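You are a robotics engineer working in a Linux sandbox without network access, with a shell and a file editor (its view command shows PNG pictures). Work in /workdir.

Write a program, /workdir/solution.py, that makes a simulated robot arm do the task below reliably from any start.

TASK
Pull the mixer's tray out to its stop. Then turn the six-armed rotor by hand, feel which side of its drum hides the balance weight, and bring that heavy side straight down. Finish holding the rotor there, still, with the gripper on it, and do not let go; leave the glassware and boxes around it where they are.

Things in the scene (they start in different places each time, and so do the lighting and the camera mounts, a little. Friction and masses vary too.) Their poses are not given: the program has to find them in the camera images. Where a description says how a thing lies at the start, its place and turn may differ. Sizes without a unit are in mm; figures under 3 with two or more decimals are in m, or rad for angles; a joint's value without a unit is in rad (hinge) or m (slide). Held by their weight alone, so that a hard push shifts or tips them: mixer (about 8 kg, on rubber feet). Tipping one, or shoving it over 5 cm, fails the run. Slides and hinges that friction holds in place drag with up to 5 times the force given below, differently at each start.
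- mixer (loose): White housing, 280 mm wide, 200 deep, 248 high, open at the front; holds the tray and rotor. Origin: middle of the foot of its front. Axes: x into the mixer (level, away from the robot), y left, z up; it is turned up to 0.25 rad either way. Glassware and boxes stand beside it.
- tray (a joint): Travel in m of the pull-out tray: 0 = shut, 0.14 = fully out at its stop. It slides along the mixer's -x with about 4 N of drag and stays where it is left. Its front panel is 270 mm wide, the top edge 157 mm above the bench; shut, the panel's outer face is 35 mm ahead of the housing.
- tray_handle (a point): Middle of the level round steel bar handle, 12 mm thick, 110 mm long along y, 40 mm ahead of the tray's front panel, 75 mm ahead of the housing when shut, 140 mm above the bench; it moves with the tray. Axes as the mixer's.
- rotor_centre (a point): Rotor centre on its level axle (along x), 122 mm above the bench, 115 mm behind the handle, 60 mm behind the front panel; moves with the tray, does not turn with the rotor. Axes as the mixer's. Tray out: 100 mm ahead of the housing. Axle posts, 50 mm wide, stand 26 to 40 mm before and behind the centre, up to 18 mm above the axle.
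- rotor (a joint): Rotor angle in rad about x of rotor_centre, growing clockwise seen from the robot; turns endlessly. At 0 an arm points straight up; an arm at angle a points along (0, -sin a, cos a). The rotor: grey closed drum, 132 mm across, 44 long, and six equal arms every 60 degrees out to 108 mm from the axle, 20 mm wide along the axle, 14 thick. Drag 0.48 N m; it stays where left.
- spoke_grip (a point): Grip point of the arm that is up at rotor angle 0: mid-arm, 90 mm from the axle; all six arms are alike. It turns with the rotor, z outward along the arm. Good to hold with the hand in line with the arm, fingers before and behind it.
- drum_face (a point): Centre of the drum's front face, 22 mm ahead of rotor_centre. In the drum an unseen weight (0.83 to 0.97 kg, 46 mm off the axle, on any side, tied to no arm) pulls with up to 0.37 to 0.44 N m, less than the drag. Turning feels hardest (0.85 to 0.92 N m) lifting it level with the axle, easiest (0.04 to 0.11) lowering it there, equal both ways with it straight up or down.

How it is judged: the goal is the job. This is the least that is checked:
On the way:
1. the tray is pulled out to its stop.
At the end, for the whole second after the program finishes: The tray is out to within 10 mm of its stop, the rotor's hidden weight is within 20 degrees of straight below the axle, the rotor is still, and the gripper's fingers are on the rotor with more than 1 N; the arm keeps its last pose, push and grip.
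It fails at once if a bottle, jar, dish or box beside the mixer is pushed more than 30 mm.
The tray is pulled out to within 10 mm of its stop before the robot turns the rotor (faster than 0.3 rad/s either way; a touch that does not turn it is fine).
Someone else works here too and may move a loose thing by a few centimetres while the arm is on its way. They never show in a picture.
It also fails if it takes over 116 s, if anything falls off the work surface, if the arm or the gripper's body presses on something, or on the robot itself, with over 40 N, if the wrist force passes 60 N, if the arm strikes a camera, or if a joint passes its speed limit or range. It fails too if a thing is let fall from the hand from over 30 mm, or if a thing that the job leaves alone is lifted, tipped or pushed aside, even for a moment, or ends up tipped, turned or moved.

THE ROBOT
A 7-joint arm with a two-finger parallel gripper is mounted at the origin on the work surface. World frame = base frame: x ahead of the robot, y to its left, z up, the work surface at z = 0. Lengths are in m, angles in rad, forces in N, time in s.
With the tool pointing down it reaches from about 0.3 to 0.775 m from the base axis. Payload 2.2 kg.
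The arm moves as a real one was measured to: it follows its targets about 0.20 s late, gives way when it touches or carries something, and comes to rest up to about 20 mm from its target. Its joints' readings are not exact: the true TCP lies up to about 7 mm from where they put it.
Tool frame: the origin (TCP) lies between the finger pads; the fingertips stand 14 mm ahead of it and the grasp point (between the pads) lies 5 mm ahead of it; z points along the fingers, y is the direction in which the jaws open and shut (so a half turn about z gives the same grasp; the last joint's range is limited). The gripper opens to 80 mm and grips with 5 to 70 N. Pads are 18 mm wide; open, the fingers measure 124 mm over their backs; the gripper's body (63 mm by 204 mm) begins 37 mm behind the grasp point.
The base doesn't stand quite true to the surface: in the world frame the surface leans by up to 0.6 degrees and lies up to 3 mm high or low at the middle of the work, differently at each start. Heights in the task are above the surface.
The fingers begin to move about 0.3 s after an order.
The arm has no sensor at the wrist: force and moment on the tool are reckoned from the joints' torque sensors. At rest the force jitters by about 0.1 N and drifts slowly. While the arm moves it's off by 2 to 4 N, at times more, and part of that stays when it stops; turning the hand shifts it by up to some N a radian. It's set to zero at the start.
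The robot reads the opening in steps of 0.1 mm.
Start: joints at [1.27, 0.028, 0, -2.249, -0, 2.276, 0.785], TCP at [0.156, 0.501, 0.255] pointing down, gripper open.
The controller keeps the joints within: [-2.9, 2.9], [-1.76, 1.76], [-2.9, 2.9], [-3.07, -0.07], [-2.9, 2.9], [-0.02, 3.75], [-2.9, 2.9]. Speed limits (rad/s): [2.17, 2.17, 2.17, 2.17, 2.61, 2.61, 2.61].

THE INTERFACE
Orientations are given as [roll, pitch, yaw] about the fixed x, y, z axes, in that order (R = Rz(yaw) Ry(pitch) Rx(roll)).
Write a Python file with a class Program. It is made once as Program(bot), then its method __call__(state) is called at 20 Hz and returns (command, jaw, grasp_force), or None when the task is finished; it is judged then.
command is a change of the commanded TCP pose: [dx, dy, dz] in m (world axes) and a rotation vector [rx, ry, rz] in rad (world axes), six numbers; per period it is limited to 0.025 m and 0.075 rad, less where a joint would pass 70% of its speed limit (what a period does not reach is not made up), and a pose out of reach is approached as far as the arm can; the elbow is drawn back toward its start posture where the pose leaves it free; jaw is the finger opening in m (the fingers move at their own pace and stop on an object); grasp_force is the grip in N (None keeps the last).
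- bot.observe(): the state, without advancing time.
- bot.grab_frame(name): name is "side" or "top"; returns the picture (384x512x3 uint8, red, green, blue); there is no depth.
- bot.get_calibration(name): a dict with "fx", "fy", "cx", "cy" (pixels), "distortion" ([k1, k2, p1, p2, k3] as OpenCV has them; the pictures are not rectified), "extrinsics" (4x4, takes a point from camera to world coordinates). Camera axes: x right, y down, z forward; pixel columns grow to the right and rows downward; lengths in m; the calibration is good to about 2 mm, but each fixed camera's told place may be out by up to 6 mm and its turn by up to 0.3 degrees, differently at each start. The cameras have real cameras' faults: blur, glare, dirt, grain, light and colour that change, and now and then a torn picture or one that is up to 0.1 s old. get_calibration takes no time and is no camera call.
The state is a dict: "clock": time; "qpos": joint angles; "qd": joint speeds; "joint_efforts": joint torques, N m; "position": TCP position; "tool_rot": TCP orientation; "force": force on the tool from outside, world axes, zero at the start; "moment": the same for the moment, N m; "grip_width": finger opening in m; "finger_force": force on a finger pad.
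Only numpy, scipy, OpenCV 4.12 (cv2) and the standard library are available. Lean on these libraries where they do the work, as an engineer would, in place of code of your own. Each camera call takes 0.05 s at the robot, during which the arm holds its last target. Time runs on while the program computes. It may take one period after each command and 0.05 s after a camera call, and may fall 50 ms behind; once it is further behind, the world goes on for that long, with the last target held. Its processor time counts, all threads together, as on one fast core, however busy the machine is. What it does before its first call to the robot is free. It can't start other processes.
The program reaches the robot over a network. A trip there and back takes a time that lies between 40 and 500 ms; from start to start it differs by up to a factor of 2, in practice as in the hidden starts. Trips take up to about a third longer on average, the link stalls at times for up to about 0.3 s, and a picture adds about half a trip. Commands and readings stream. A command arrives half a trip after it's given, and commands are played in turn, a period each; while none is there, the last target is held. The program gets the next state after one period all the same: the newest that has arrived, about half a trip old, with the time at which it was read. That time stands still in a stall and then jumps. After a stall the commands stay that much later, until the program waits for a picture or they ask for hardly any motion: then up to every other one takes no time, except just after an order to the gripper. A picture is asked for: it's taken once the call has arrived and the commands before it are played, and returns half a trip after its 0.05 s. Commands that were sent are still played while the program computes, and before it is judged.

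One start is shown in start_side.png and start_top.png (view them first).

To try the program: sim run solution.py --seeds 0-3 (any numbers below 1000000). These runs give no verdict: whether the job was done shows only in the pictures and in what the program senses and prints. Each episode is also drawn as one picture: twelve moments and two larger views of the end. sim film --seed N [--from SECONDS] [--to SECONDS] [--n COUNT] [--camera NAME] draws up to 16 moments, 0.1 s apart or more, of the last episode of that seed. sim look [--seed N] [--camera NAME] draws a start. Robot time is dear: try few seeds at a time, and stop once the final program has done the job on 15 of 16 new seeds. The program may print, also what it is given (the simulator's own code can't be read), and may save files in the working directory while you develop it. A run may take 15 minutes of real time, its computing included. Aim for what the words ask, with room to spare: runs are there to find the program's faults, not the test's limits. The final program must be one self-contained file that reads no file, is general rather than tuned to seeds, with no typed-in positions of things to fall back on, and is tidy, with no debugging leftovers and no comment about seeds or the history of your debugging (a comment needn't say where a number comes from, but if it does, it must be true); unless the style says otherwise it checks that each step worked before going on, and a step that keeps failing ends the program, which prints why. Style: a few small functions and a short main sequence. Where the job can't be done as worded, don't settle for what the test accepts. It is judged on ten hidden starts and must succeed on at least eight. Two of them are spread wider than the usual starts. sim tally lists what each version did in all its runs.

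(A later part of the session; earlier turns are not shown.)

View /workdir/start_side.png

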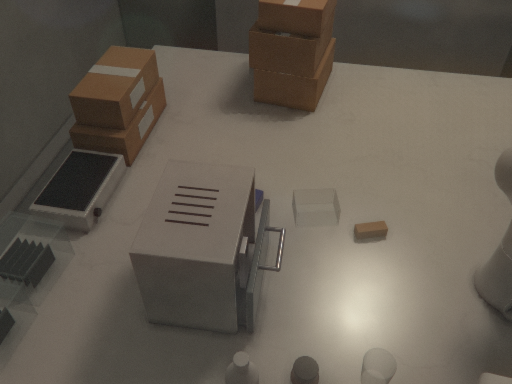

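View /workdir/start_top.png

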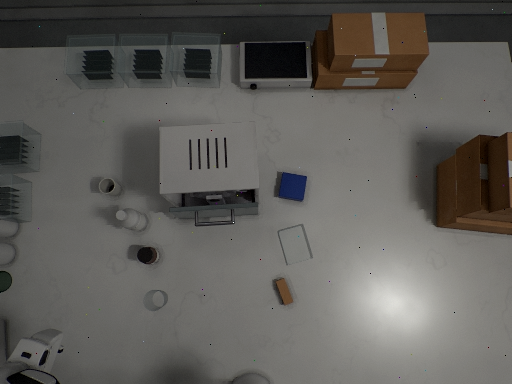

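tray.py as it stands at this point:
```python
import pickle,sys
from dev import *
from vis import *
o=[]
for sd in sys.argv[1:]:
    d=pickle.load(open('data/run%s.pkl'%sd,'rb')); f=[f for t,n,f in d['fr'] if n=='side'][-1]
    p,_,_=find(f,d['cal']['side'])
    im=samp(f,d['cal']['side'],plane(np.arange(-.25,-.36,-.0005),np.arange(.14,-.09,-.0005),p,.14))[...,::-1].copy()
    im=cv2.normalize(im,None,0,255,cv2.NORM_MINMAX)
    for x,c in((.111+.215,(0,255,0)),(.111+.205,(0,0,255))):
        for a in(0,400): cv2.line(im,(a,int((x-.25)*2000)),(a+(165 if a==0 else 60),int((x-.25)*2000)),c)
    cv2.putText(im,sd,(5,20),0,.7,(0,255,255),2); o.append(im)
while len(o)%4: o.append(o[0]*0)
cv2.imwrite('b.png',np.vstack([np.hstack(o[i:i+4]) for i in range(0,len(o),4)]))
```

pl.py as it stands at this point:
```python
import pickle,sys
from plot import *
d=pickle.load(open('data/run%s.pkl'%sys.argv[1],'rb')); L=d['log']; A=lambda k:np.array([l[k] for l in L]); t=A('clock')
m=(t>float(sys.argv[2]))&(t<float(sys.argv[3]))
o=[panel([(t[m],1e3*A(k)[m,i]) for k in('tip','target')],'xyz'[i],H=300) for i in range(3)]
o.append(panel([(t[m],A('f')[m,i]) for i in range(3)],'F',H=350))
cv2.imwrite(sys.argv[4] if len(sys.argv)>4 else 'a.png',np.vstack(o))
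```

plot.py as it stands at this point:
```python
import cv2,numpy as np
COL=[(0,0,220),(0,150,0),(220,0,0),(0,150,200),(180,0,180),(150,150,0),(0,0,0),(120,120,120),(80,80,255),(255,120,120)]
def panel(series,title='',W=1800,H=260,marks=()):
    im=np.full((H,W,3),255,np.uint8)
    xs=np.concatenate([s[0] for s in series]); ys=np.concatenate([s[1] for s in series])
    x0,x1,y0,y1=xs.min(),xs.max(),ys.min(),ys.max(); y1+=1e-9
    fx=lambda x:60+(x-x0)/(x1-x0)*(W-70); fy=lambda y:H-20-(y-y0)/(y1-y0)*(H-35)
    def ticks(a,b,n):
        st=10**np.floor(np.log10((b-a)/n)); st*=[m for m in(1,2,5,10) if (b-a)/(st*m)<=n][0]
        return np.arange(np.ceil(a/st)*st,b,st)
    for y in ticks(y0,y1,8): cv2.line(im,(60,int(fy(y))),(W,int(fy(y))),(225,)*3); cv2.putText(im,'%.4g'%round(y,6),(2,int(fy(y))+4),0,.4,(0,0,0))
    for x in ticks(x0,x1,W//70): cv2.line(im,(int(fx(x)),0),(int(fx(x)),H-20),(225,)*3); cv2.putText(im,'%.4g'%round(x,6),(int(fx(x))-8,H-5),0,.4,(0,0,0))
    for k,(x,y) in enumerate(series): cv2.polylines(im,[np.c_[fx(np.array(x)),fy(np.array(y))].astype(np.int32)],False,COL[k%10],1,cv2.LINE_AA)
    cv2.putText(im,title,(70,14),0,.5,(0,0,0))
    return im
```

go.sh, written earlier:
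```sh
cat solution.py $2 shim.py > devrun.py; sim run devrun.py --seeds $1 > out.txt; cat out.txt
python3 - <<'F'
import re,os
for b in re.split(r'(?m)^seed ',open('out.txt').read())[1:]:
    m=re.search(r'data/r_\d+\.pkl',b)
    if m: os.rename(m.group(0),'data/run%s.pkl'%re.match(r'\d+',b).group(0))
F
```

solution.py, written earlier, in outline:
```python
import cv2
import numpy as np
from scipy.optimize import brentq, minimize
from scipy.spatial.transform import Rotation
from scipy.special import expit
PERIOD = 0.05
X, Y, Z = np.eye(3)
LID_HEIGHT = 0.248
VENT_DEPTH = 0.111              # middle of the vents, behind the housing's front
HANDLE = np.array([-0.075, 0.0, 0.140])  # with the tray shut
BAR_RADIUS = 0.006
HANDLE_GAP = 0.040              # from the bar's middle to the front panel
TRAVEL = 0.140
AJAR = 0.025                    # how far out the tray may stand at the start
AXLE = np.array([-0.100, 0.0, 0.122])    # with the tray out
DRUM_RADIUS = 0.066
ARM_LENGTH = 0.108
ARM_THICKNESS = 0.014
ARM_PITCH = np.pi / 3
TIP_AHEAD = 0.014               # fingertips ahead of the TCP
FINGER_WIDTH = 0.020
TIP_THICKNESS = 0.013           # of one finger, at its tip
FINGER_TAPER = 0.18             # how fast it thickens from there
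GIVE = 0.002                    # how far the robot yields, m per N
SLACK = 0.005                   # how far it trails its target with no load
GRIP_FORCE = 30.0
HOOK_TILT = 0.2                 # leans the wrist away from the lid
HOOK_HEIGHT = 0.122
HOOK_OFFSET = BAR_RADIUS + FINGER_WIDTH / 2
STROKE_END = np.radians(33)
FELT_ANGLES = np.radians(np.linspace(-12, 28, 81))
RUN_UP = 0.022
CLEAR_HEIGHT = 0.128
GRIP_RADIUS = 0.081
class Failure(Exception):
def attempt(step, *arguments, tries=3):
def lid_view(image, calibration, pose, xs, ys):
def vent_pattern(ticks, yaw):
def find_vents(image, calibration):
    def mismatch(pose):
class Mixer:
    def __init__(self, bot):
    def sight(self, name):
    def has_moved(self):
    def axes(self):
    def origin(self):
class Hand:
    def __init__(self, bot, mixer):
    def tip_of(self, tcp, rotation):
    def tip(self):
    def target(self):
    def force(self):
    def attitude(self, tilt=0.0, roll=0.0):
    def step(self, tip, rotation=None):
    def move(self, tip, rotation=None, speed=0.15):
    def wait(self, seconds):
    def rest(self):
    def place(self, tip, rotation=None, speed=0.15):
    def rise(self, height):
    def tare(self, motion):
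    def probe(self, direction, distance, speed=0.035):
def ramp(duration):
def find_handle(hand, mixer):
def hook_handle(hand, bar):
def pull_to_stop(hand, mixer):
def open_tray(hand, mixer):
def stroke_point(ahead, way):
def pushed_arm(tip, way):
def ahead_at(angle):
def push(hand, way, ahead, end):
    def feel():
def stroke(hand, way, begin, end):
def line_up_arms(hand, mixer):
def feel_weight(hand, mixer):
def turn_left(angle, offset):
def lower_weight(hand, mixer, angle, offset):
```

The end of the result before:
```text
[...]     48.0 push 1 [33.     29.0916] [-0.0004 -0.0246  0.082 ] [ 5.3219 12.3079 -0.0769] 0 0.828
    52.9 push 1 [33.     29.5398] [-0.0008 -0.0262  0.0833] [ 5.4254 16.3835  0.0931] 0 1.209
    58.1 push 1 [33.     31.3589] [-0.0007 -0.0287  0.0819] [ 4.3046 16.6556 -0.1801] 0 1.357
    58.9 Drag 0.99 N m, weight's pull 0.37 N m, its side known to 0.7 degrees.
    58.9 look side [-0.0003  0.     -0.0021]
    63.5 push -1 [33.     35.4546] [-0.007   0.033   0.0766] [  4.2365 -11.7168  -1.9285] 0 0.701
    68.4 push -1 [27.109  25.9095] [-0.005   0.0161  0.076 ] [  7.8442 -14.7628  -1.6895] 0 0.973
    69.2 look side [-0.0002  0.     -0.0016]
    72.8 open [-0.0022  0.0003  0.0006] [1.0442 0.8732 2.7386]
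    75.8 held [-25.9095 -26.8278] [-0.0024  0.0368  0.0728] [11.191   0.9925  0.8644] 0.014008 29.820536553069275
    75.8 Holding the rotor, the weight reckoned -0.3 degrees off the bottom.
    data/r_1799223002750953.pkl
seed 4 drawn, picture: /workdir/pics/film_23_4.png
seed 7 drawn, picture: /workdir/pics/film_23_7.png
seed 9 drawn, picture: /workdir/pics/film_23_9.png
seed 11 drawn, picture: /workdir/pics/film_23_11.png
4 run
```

```bash
cd /workdir; cat > track.py <<'E'
import pickle,sys
from solution import *
for sd in sys.argv[1:]:
    d=pickle.load(open('data/run%s.pkl'%sd,'rb')); p0=None; print('seed',sd,d['vents'].round(3),d['corr'].round(4)); last=np.zeros(3)
    for t,n,f in d['fr']:
        if n!='side': continue
        p=find_vents(f,d['cal'][n])
        if p is None: print(t,None); continue
        if p0 is None: p0=p
        if np.linalg.norm((p-p0-last)*[1,1,.2])>.001: last=p-p0; print('  ',round(t,1),last.round(4))
E
python3 track.py 7 4 9 11; python3 tray.py 0 1 4 7 9 11; python3 pl.py 7 20 62 a.png
```

View /workdir/a.png

View /workdir/b.png

```text
seed 7 [ 0.706  0.153 -0.094] [0.003  0.     0.0033]
   28.1 [-0.0012 -0.0009  0.0074]
   33.4 [-0.0035 -0.0044  0.0428]
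seed 4 [ 0.846 -0.052 -0.208] [0.0067 0.     0.0033]
   38.8 [-0.0011  0.0001 -0.0003]
seed 9 [0.825 0.004 0.144] [-0.0011  0.      0.0001]
seed 11 [ 0.666 -0.097 -0.236] [ 0.0026  0.     -0.003 ]
```

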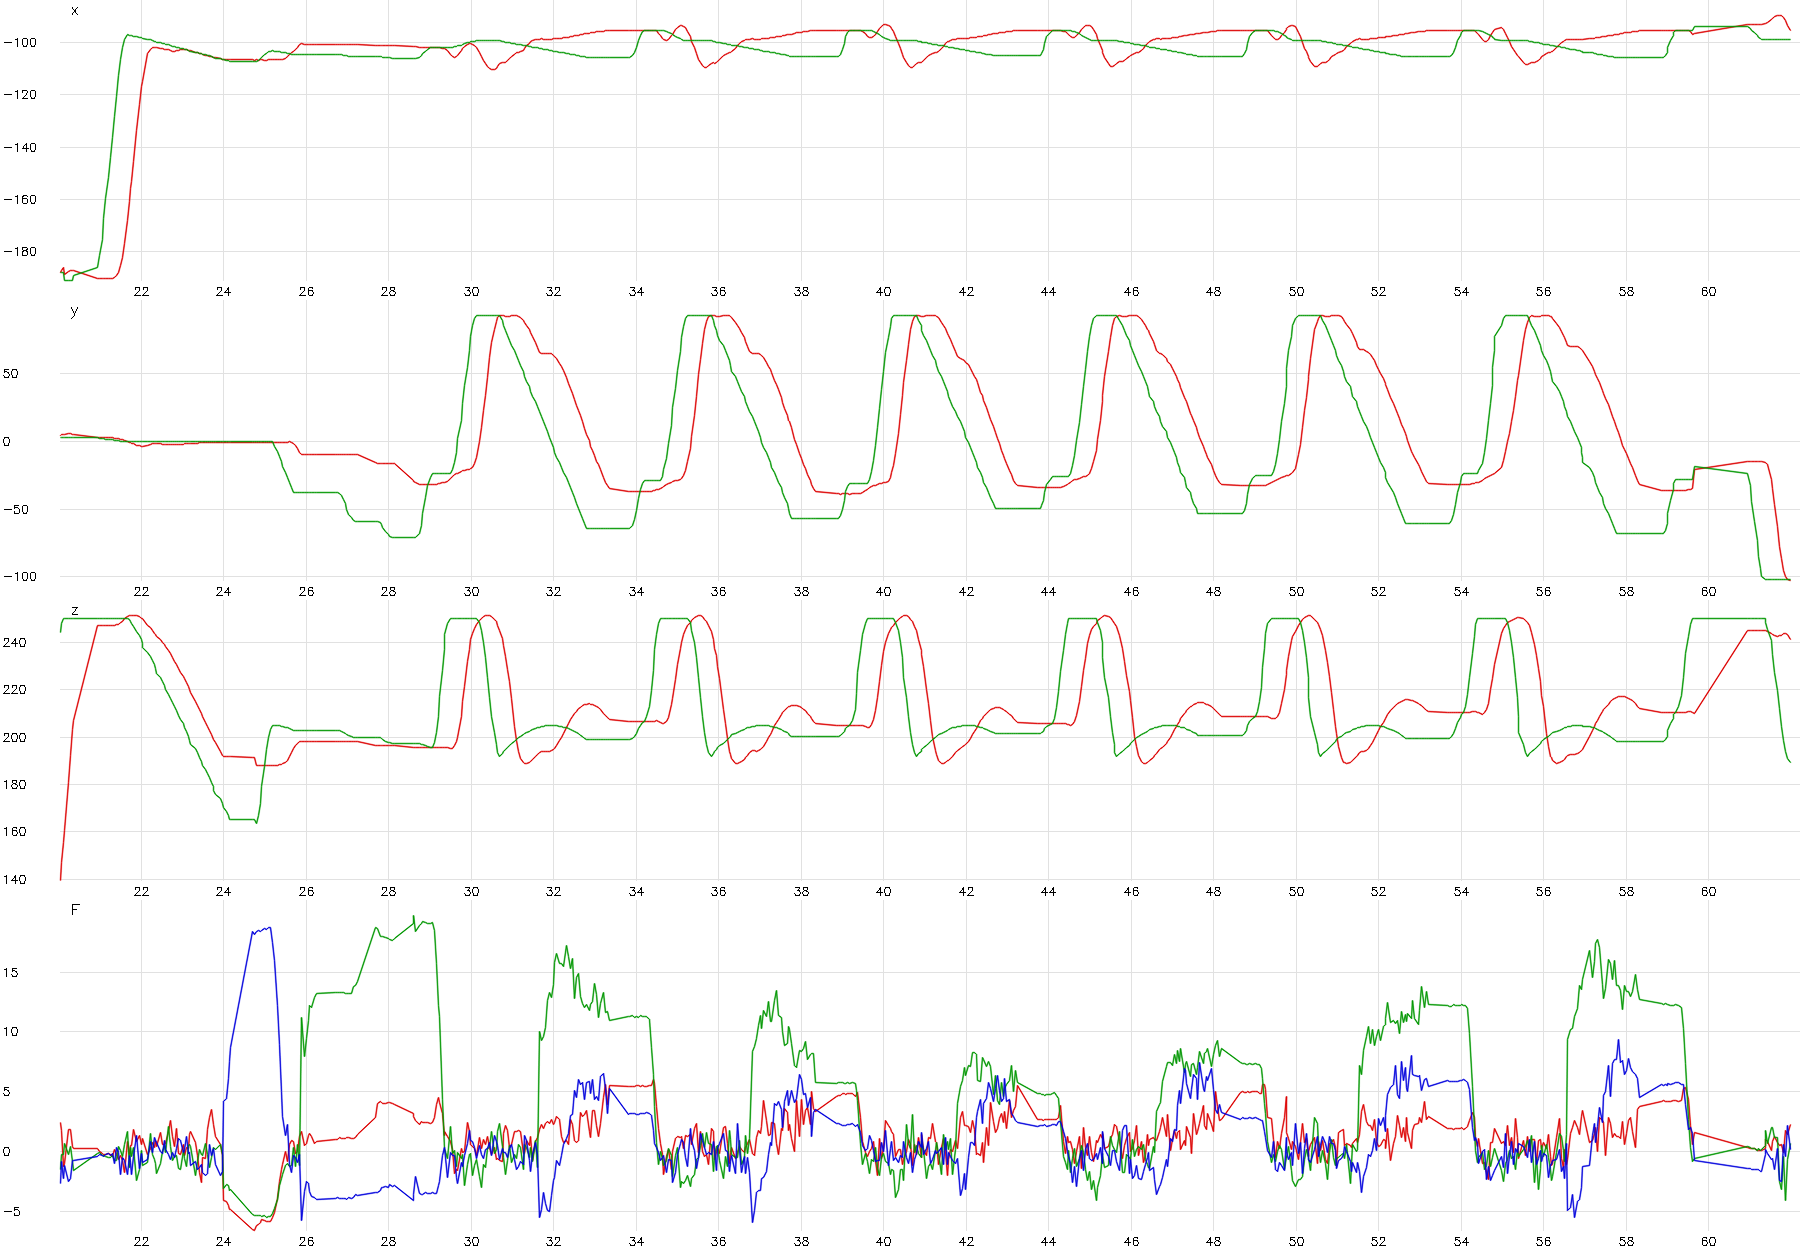

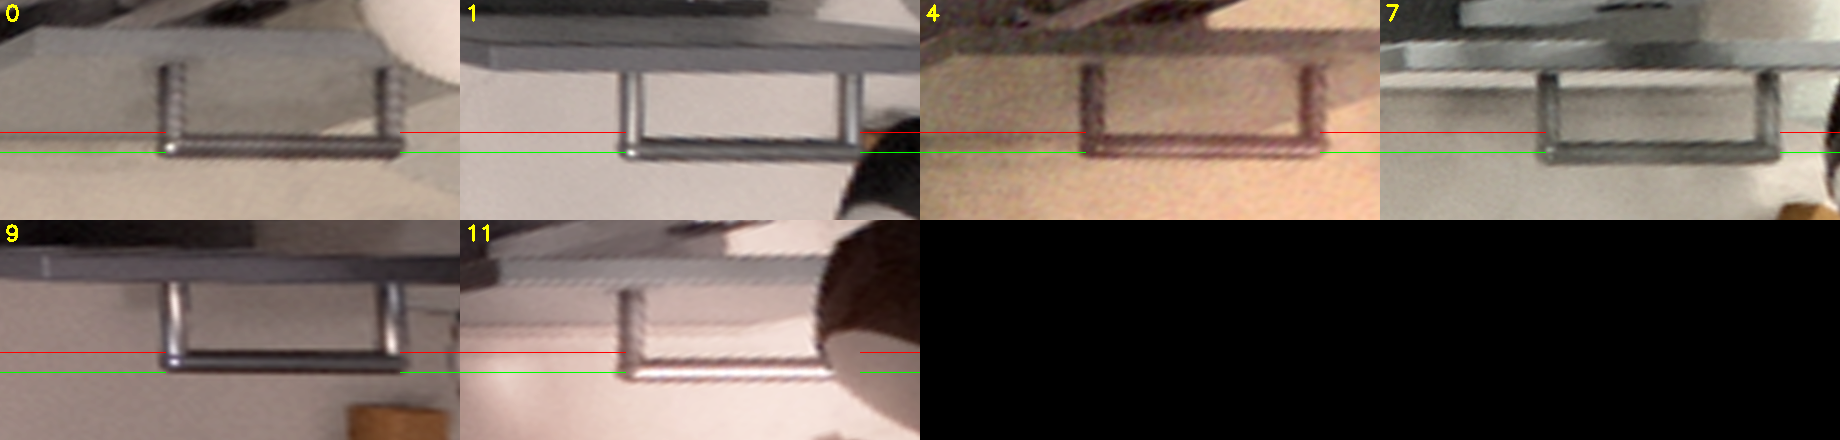

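```bash
cd /workdir; cat > path.py <<'E'
import pickle,sys,numpy as np
from plot import *
from solution import *
from scipy.ndimage import label
out=[]
for sd in sys.argv[1:]:
    d=pickle.load(open('data/run%s.pkl'%sd,'rb')); L=d['log']; A=lambda k:np.array([l[k] for l in L]); tag=A('tag'); tip=A('tip')-AXLE; f=A('f')
    lab,n=label([('feel_weight' in x and 'push' in x and 'rise' not in x) for x in tag])
    S=[];Fy=[];Fz=[]
    for k in range(1,n+1):
        i=np.where(lab==k)[0]; i=i[np.argmin(tip[i[:20],2]):]
        S.append((-tip[i,1]*1e3,tip[i,2]*1e3)); Fy.append((-tip[i,1]*1e3,f[i,1])); Fz.append((-tip[i,1]*1e3,f[i,2]))
    out.append(np.hstack([panel(S,sd+' h',H=300,W=640),panel(Fy,'Fy',H=300,W=640),panel(Fz,'Fz',H=300,W=640)]))
cv2.imwrite('a.png',np.vstack(out))
E
python3 path.py 4 9 11 7
```

View /workdir/a.png

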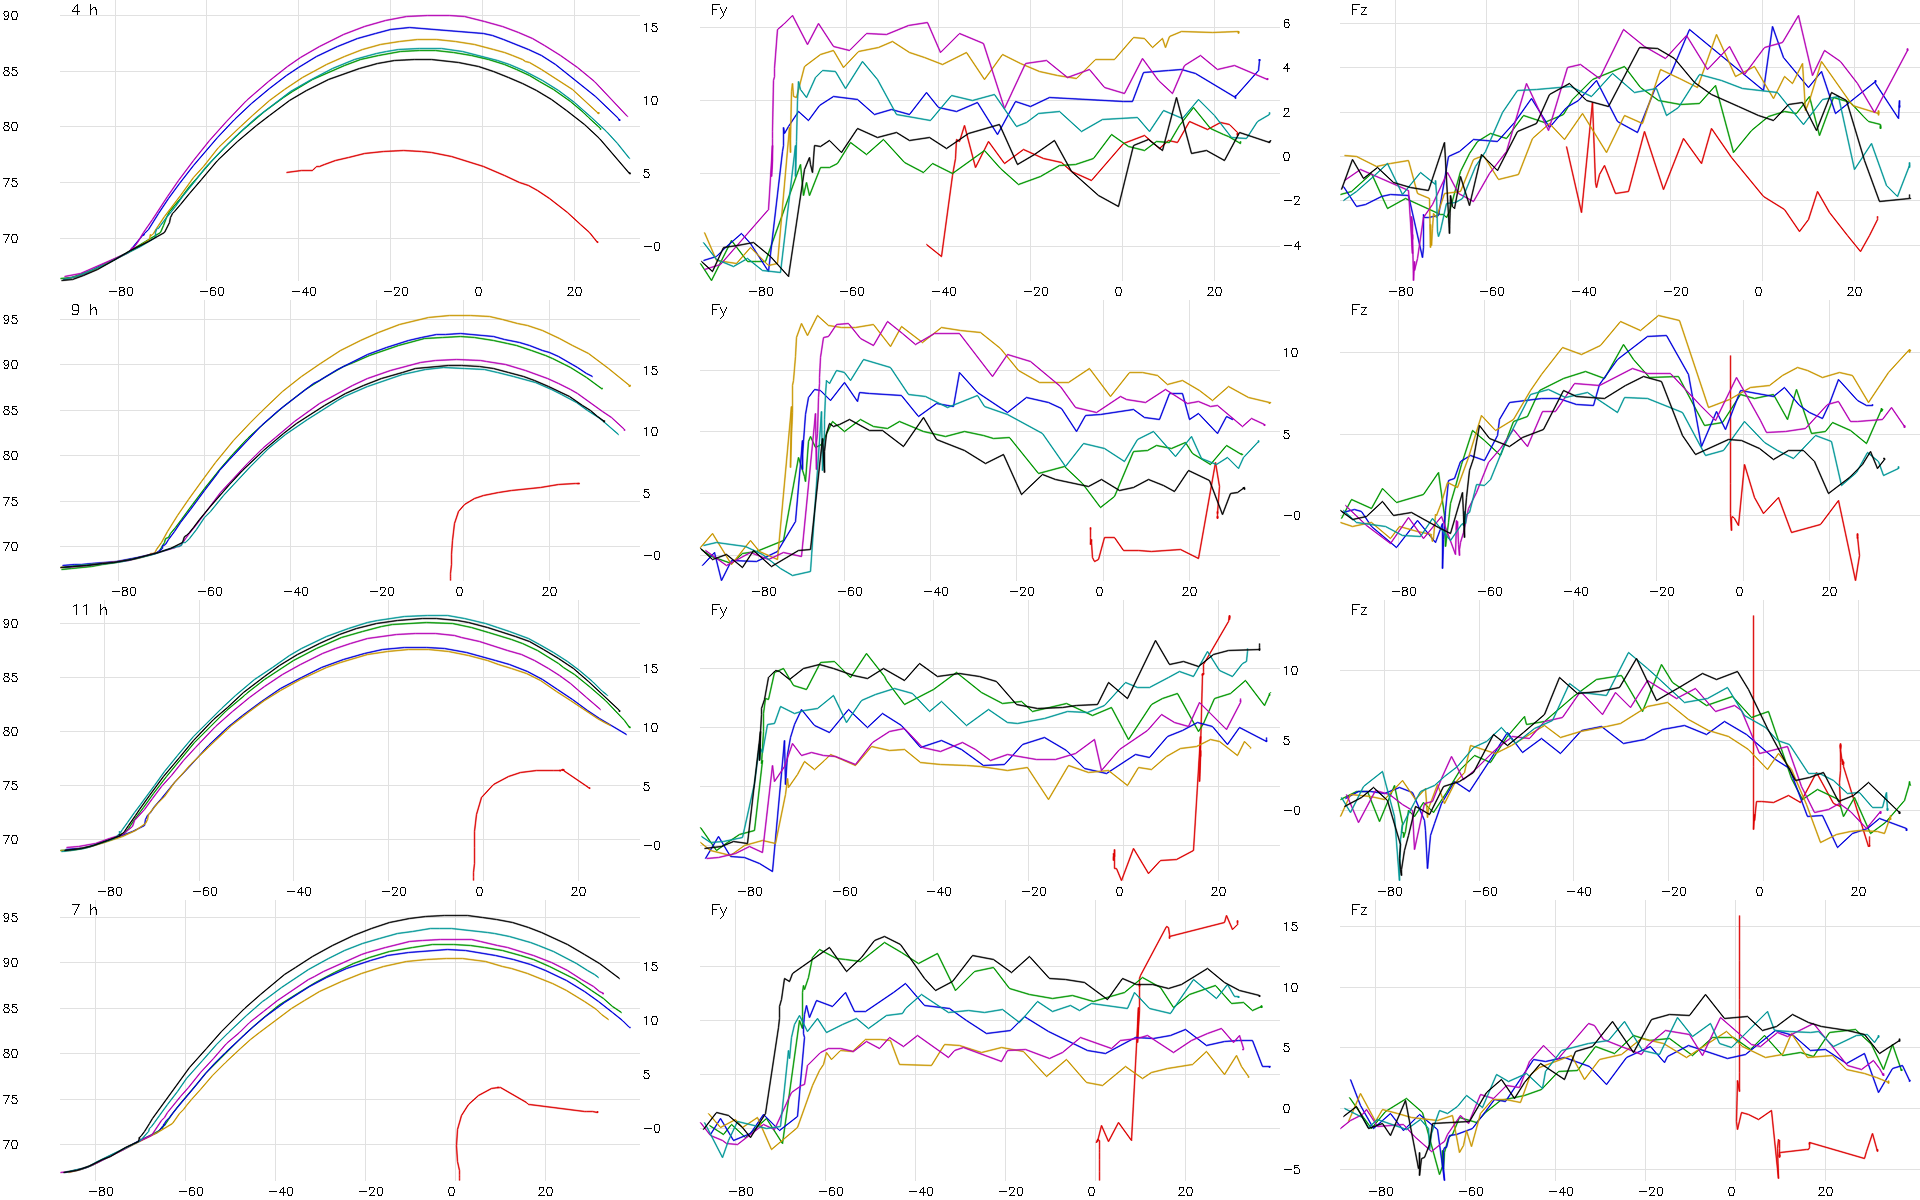

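```bash
cd /workdir; cat > feet.py <<'E'

def main(hand, mixer):
    yield from hand.rise(0.3)
    yield from hand.move(HANDLE + [-0.1, 0.05, 0.16], hand.attitude(HOOK_TILT), speed=0.25)
    bar = yield from attempt(find_handle,hand, mixer)
    yield from hook_handle(hand, bar)
    stop = HANDLE[0] - TRAVEL + HOOK_OFFSET
    yield from hand.move(np.array([stop-.025, 0, HOOK_HEIGHT]), hand.attitude(), speed=0.1)
    yield from hand.rest()
    yield from hand.move(hand.tip+[.006,-.02,.003])
    yield from hand.move(hand.target+[0,-.065,0],speed=.05)
    yield from hand.rest()
    print('side',hand.tip,hand.force)
    mixer.has_moved()
E
bash go.sh 7,20,21,22,23,24,25,26 feet.py | grep -v -e touch -e hooked -e data -e drawn
```

```text
seed 7: ran (21.32 s, 0.69 s of it while the program computed)
  peaks (forces smoothed over 0.04 s; joint_speed as a share of its limit): {'wrist_N': 19.07, 'joint_speed': 0.19}
  printed:
    4.8 look side [-0.0001  0.0001  0.0002]
    9.8 look side [0.0001 0.     0.0002]
    18.7 side [-0.186  -0.0538  0.1181] [ 1.6396 11.472  -2.7573]
    18.7 look side [-0.0021 -0.0056  0.0626]
seed 20: ran (22.1 s, 0.72 s of it while the program computed)
  peaks (forces smoothed over 0.04 s; joint_speed as a share of its limit): {'wrist_N': 21.42, 'joint_speed': 0.22}
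  printed:
    4.6 look side [ 0.0001 -0.      0.0005]
    9.9 look side [0.0002 0.     0.0015]
    19.1 side [-0.1942 -0.0544  0.1194] [ 5.0176 14.728  -4.6649]
    19.1 look side [-0.0012 -0.0052  0.0554]
seed 21: ran (20.62 s, 0.68 s of it while the program computed)
  peaks (forces smoothed over 0.04 s; joint_speed as a share of its limit): {'wrist_N': 19.69, 'joint_speed': 0.18}
  printed:
    4.7 look side [-0.0001  0.0001 -0.0006]
    9.3 look side [ 0.      0.     -0.0002]
    18.1 side [-0.1854 -0.0517  0.1173] [ 2.7112 13.7704 -3.5927]
    18.1 look side [-0.0021 -0.0034  0.0403]
seed 22: ran (23.02 s, 0.68 s of it while the program computed)
  peaks (forces smoothed over 0.04 s; joint_speed as a share of its limit): {'wrist_N': 20.38, 'joint_speed': 0.29}
  printed:
    5.1 look side [-0.      0.      0.0002]
    10.9 look side [-0.      0.      0.0007]
    20.1 side [-0.191  -0.0554  0.1235] [-2.3509  8.6439  2.4923]
    20.1 look side [-0.0012 -0.0041  0.0478]
seed 23: ran (20.51 s, 0.69 s of it while the program computed)
  peaks (forces smoothed over 0.04 s; joint_speed as a share of its limit): {'wrist_N': 19.71, 'joint_speed': 0.18}
  printed:
    4.7 look side [ 0.     -0.      0.0003]
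    9.5 look side [ 0.0002 -0.     -0.0013]
    18.2 side [-0.1888 -0.0514  0.1176] [-0.7946 12.6537  1.5469]
    18.2 look side [-0.0012 -0.0051  0.0594]
seed 24: ran (21.87 s, 0.86 s of it while the program computed)
  peaks (forces smoothed over 0.04 s; joint_speed as a share of its limit): {'wrist_N': 21.41, 'joint_speed': 0.24}
  printed:
    5.0 look side [-0.0001 -0.     -0.0001]
    10.0 look side [-0.     -0.     -0.0001]
    19.1 side [-0.1917 -0.0523  0.1215] [-0.1401 14.6702  2.5342]
    19.1 look side [-0.0013 -0.0035  0.0397]
seed 25: ran (20.6 s, 0.74 s of it while the program computed)
  peaks (forces smoothed over 0.04 s; joint_speed as a share of its limit): {'wrist_N': 20.97, 'joint_speed': 0.26}
  printed:
    4.5 look side [-0.     -0.      0.0014]
    9.8 look side [-0.    -0.     0.001]
    18.3 side [-0.192  -0.0555  0.1233] [ 1.3942 11.8885  0.4731]
    18.3 look side [-0.0045 -0.0043  0.0521]
seed 26: ran (20.27 s, 0.81 s of it while the program computed)
  peaks (forces smoothed over 0.04 s; joint_speed as a share of its limit): {'wrist_N': 20.83, 'joint_speed': 0.23}
  printed:
    4.7 look side [-0. -0.  0.]
    9.3 look side [-0.     -0.      0.0001]
    17.8 side [-0.191  -0.054   0.1226] [ 0.2719 12.9678  0.0646]
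    17.8 look side [-0.0009 -0.003   0.0328]
8 run
```

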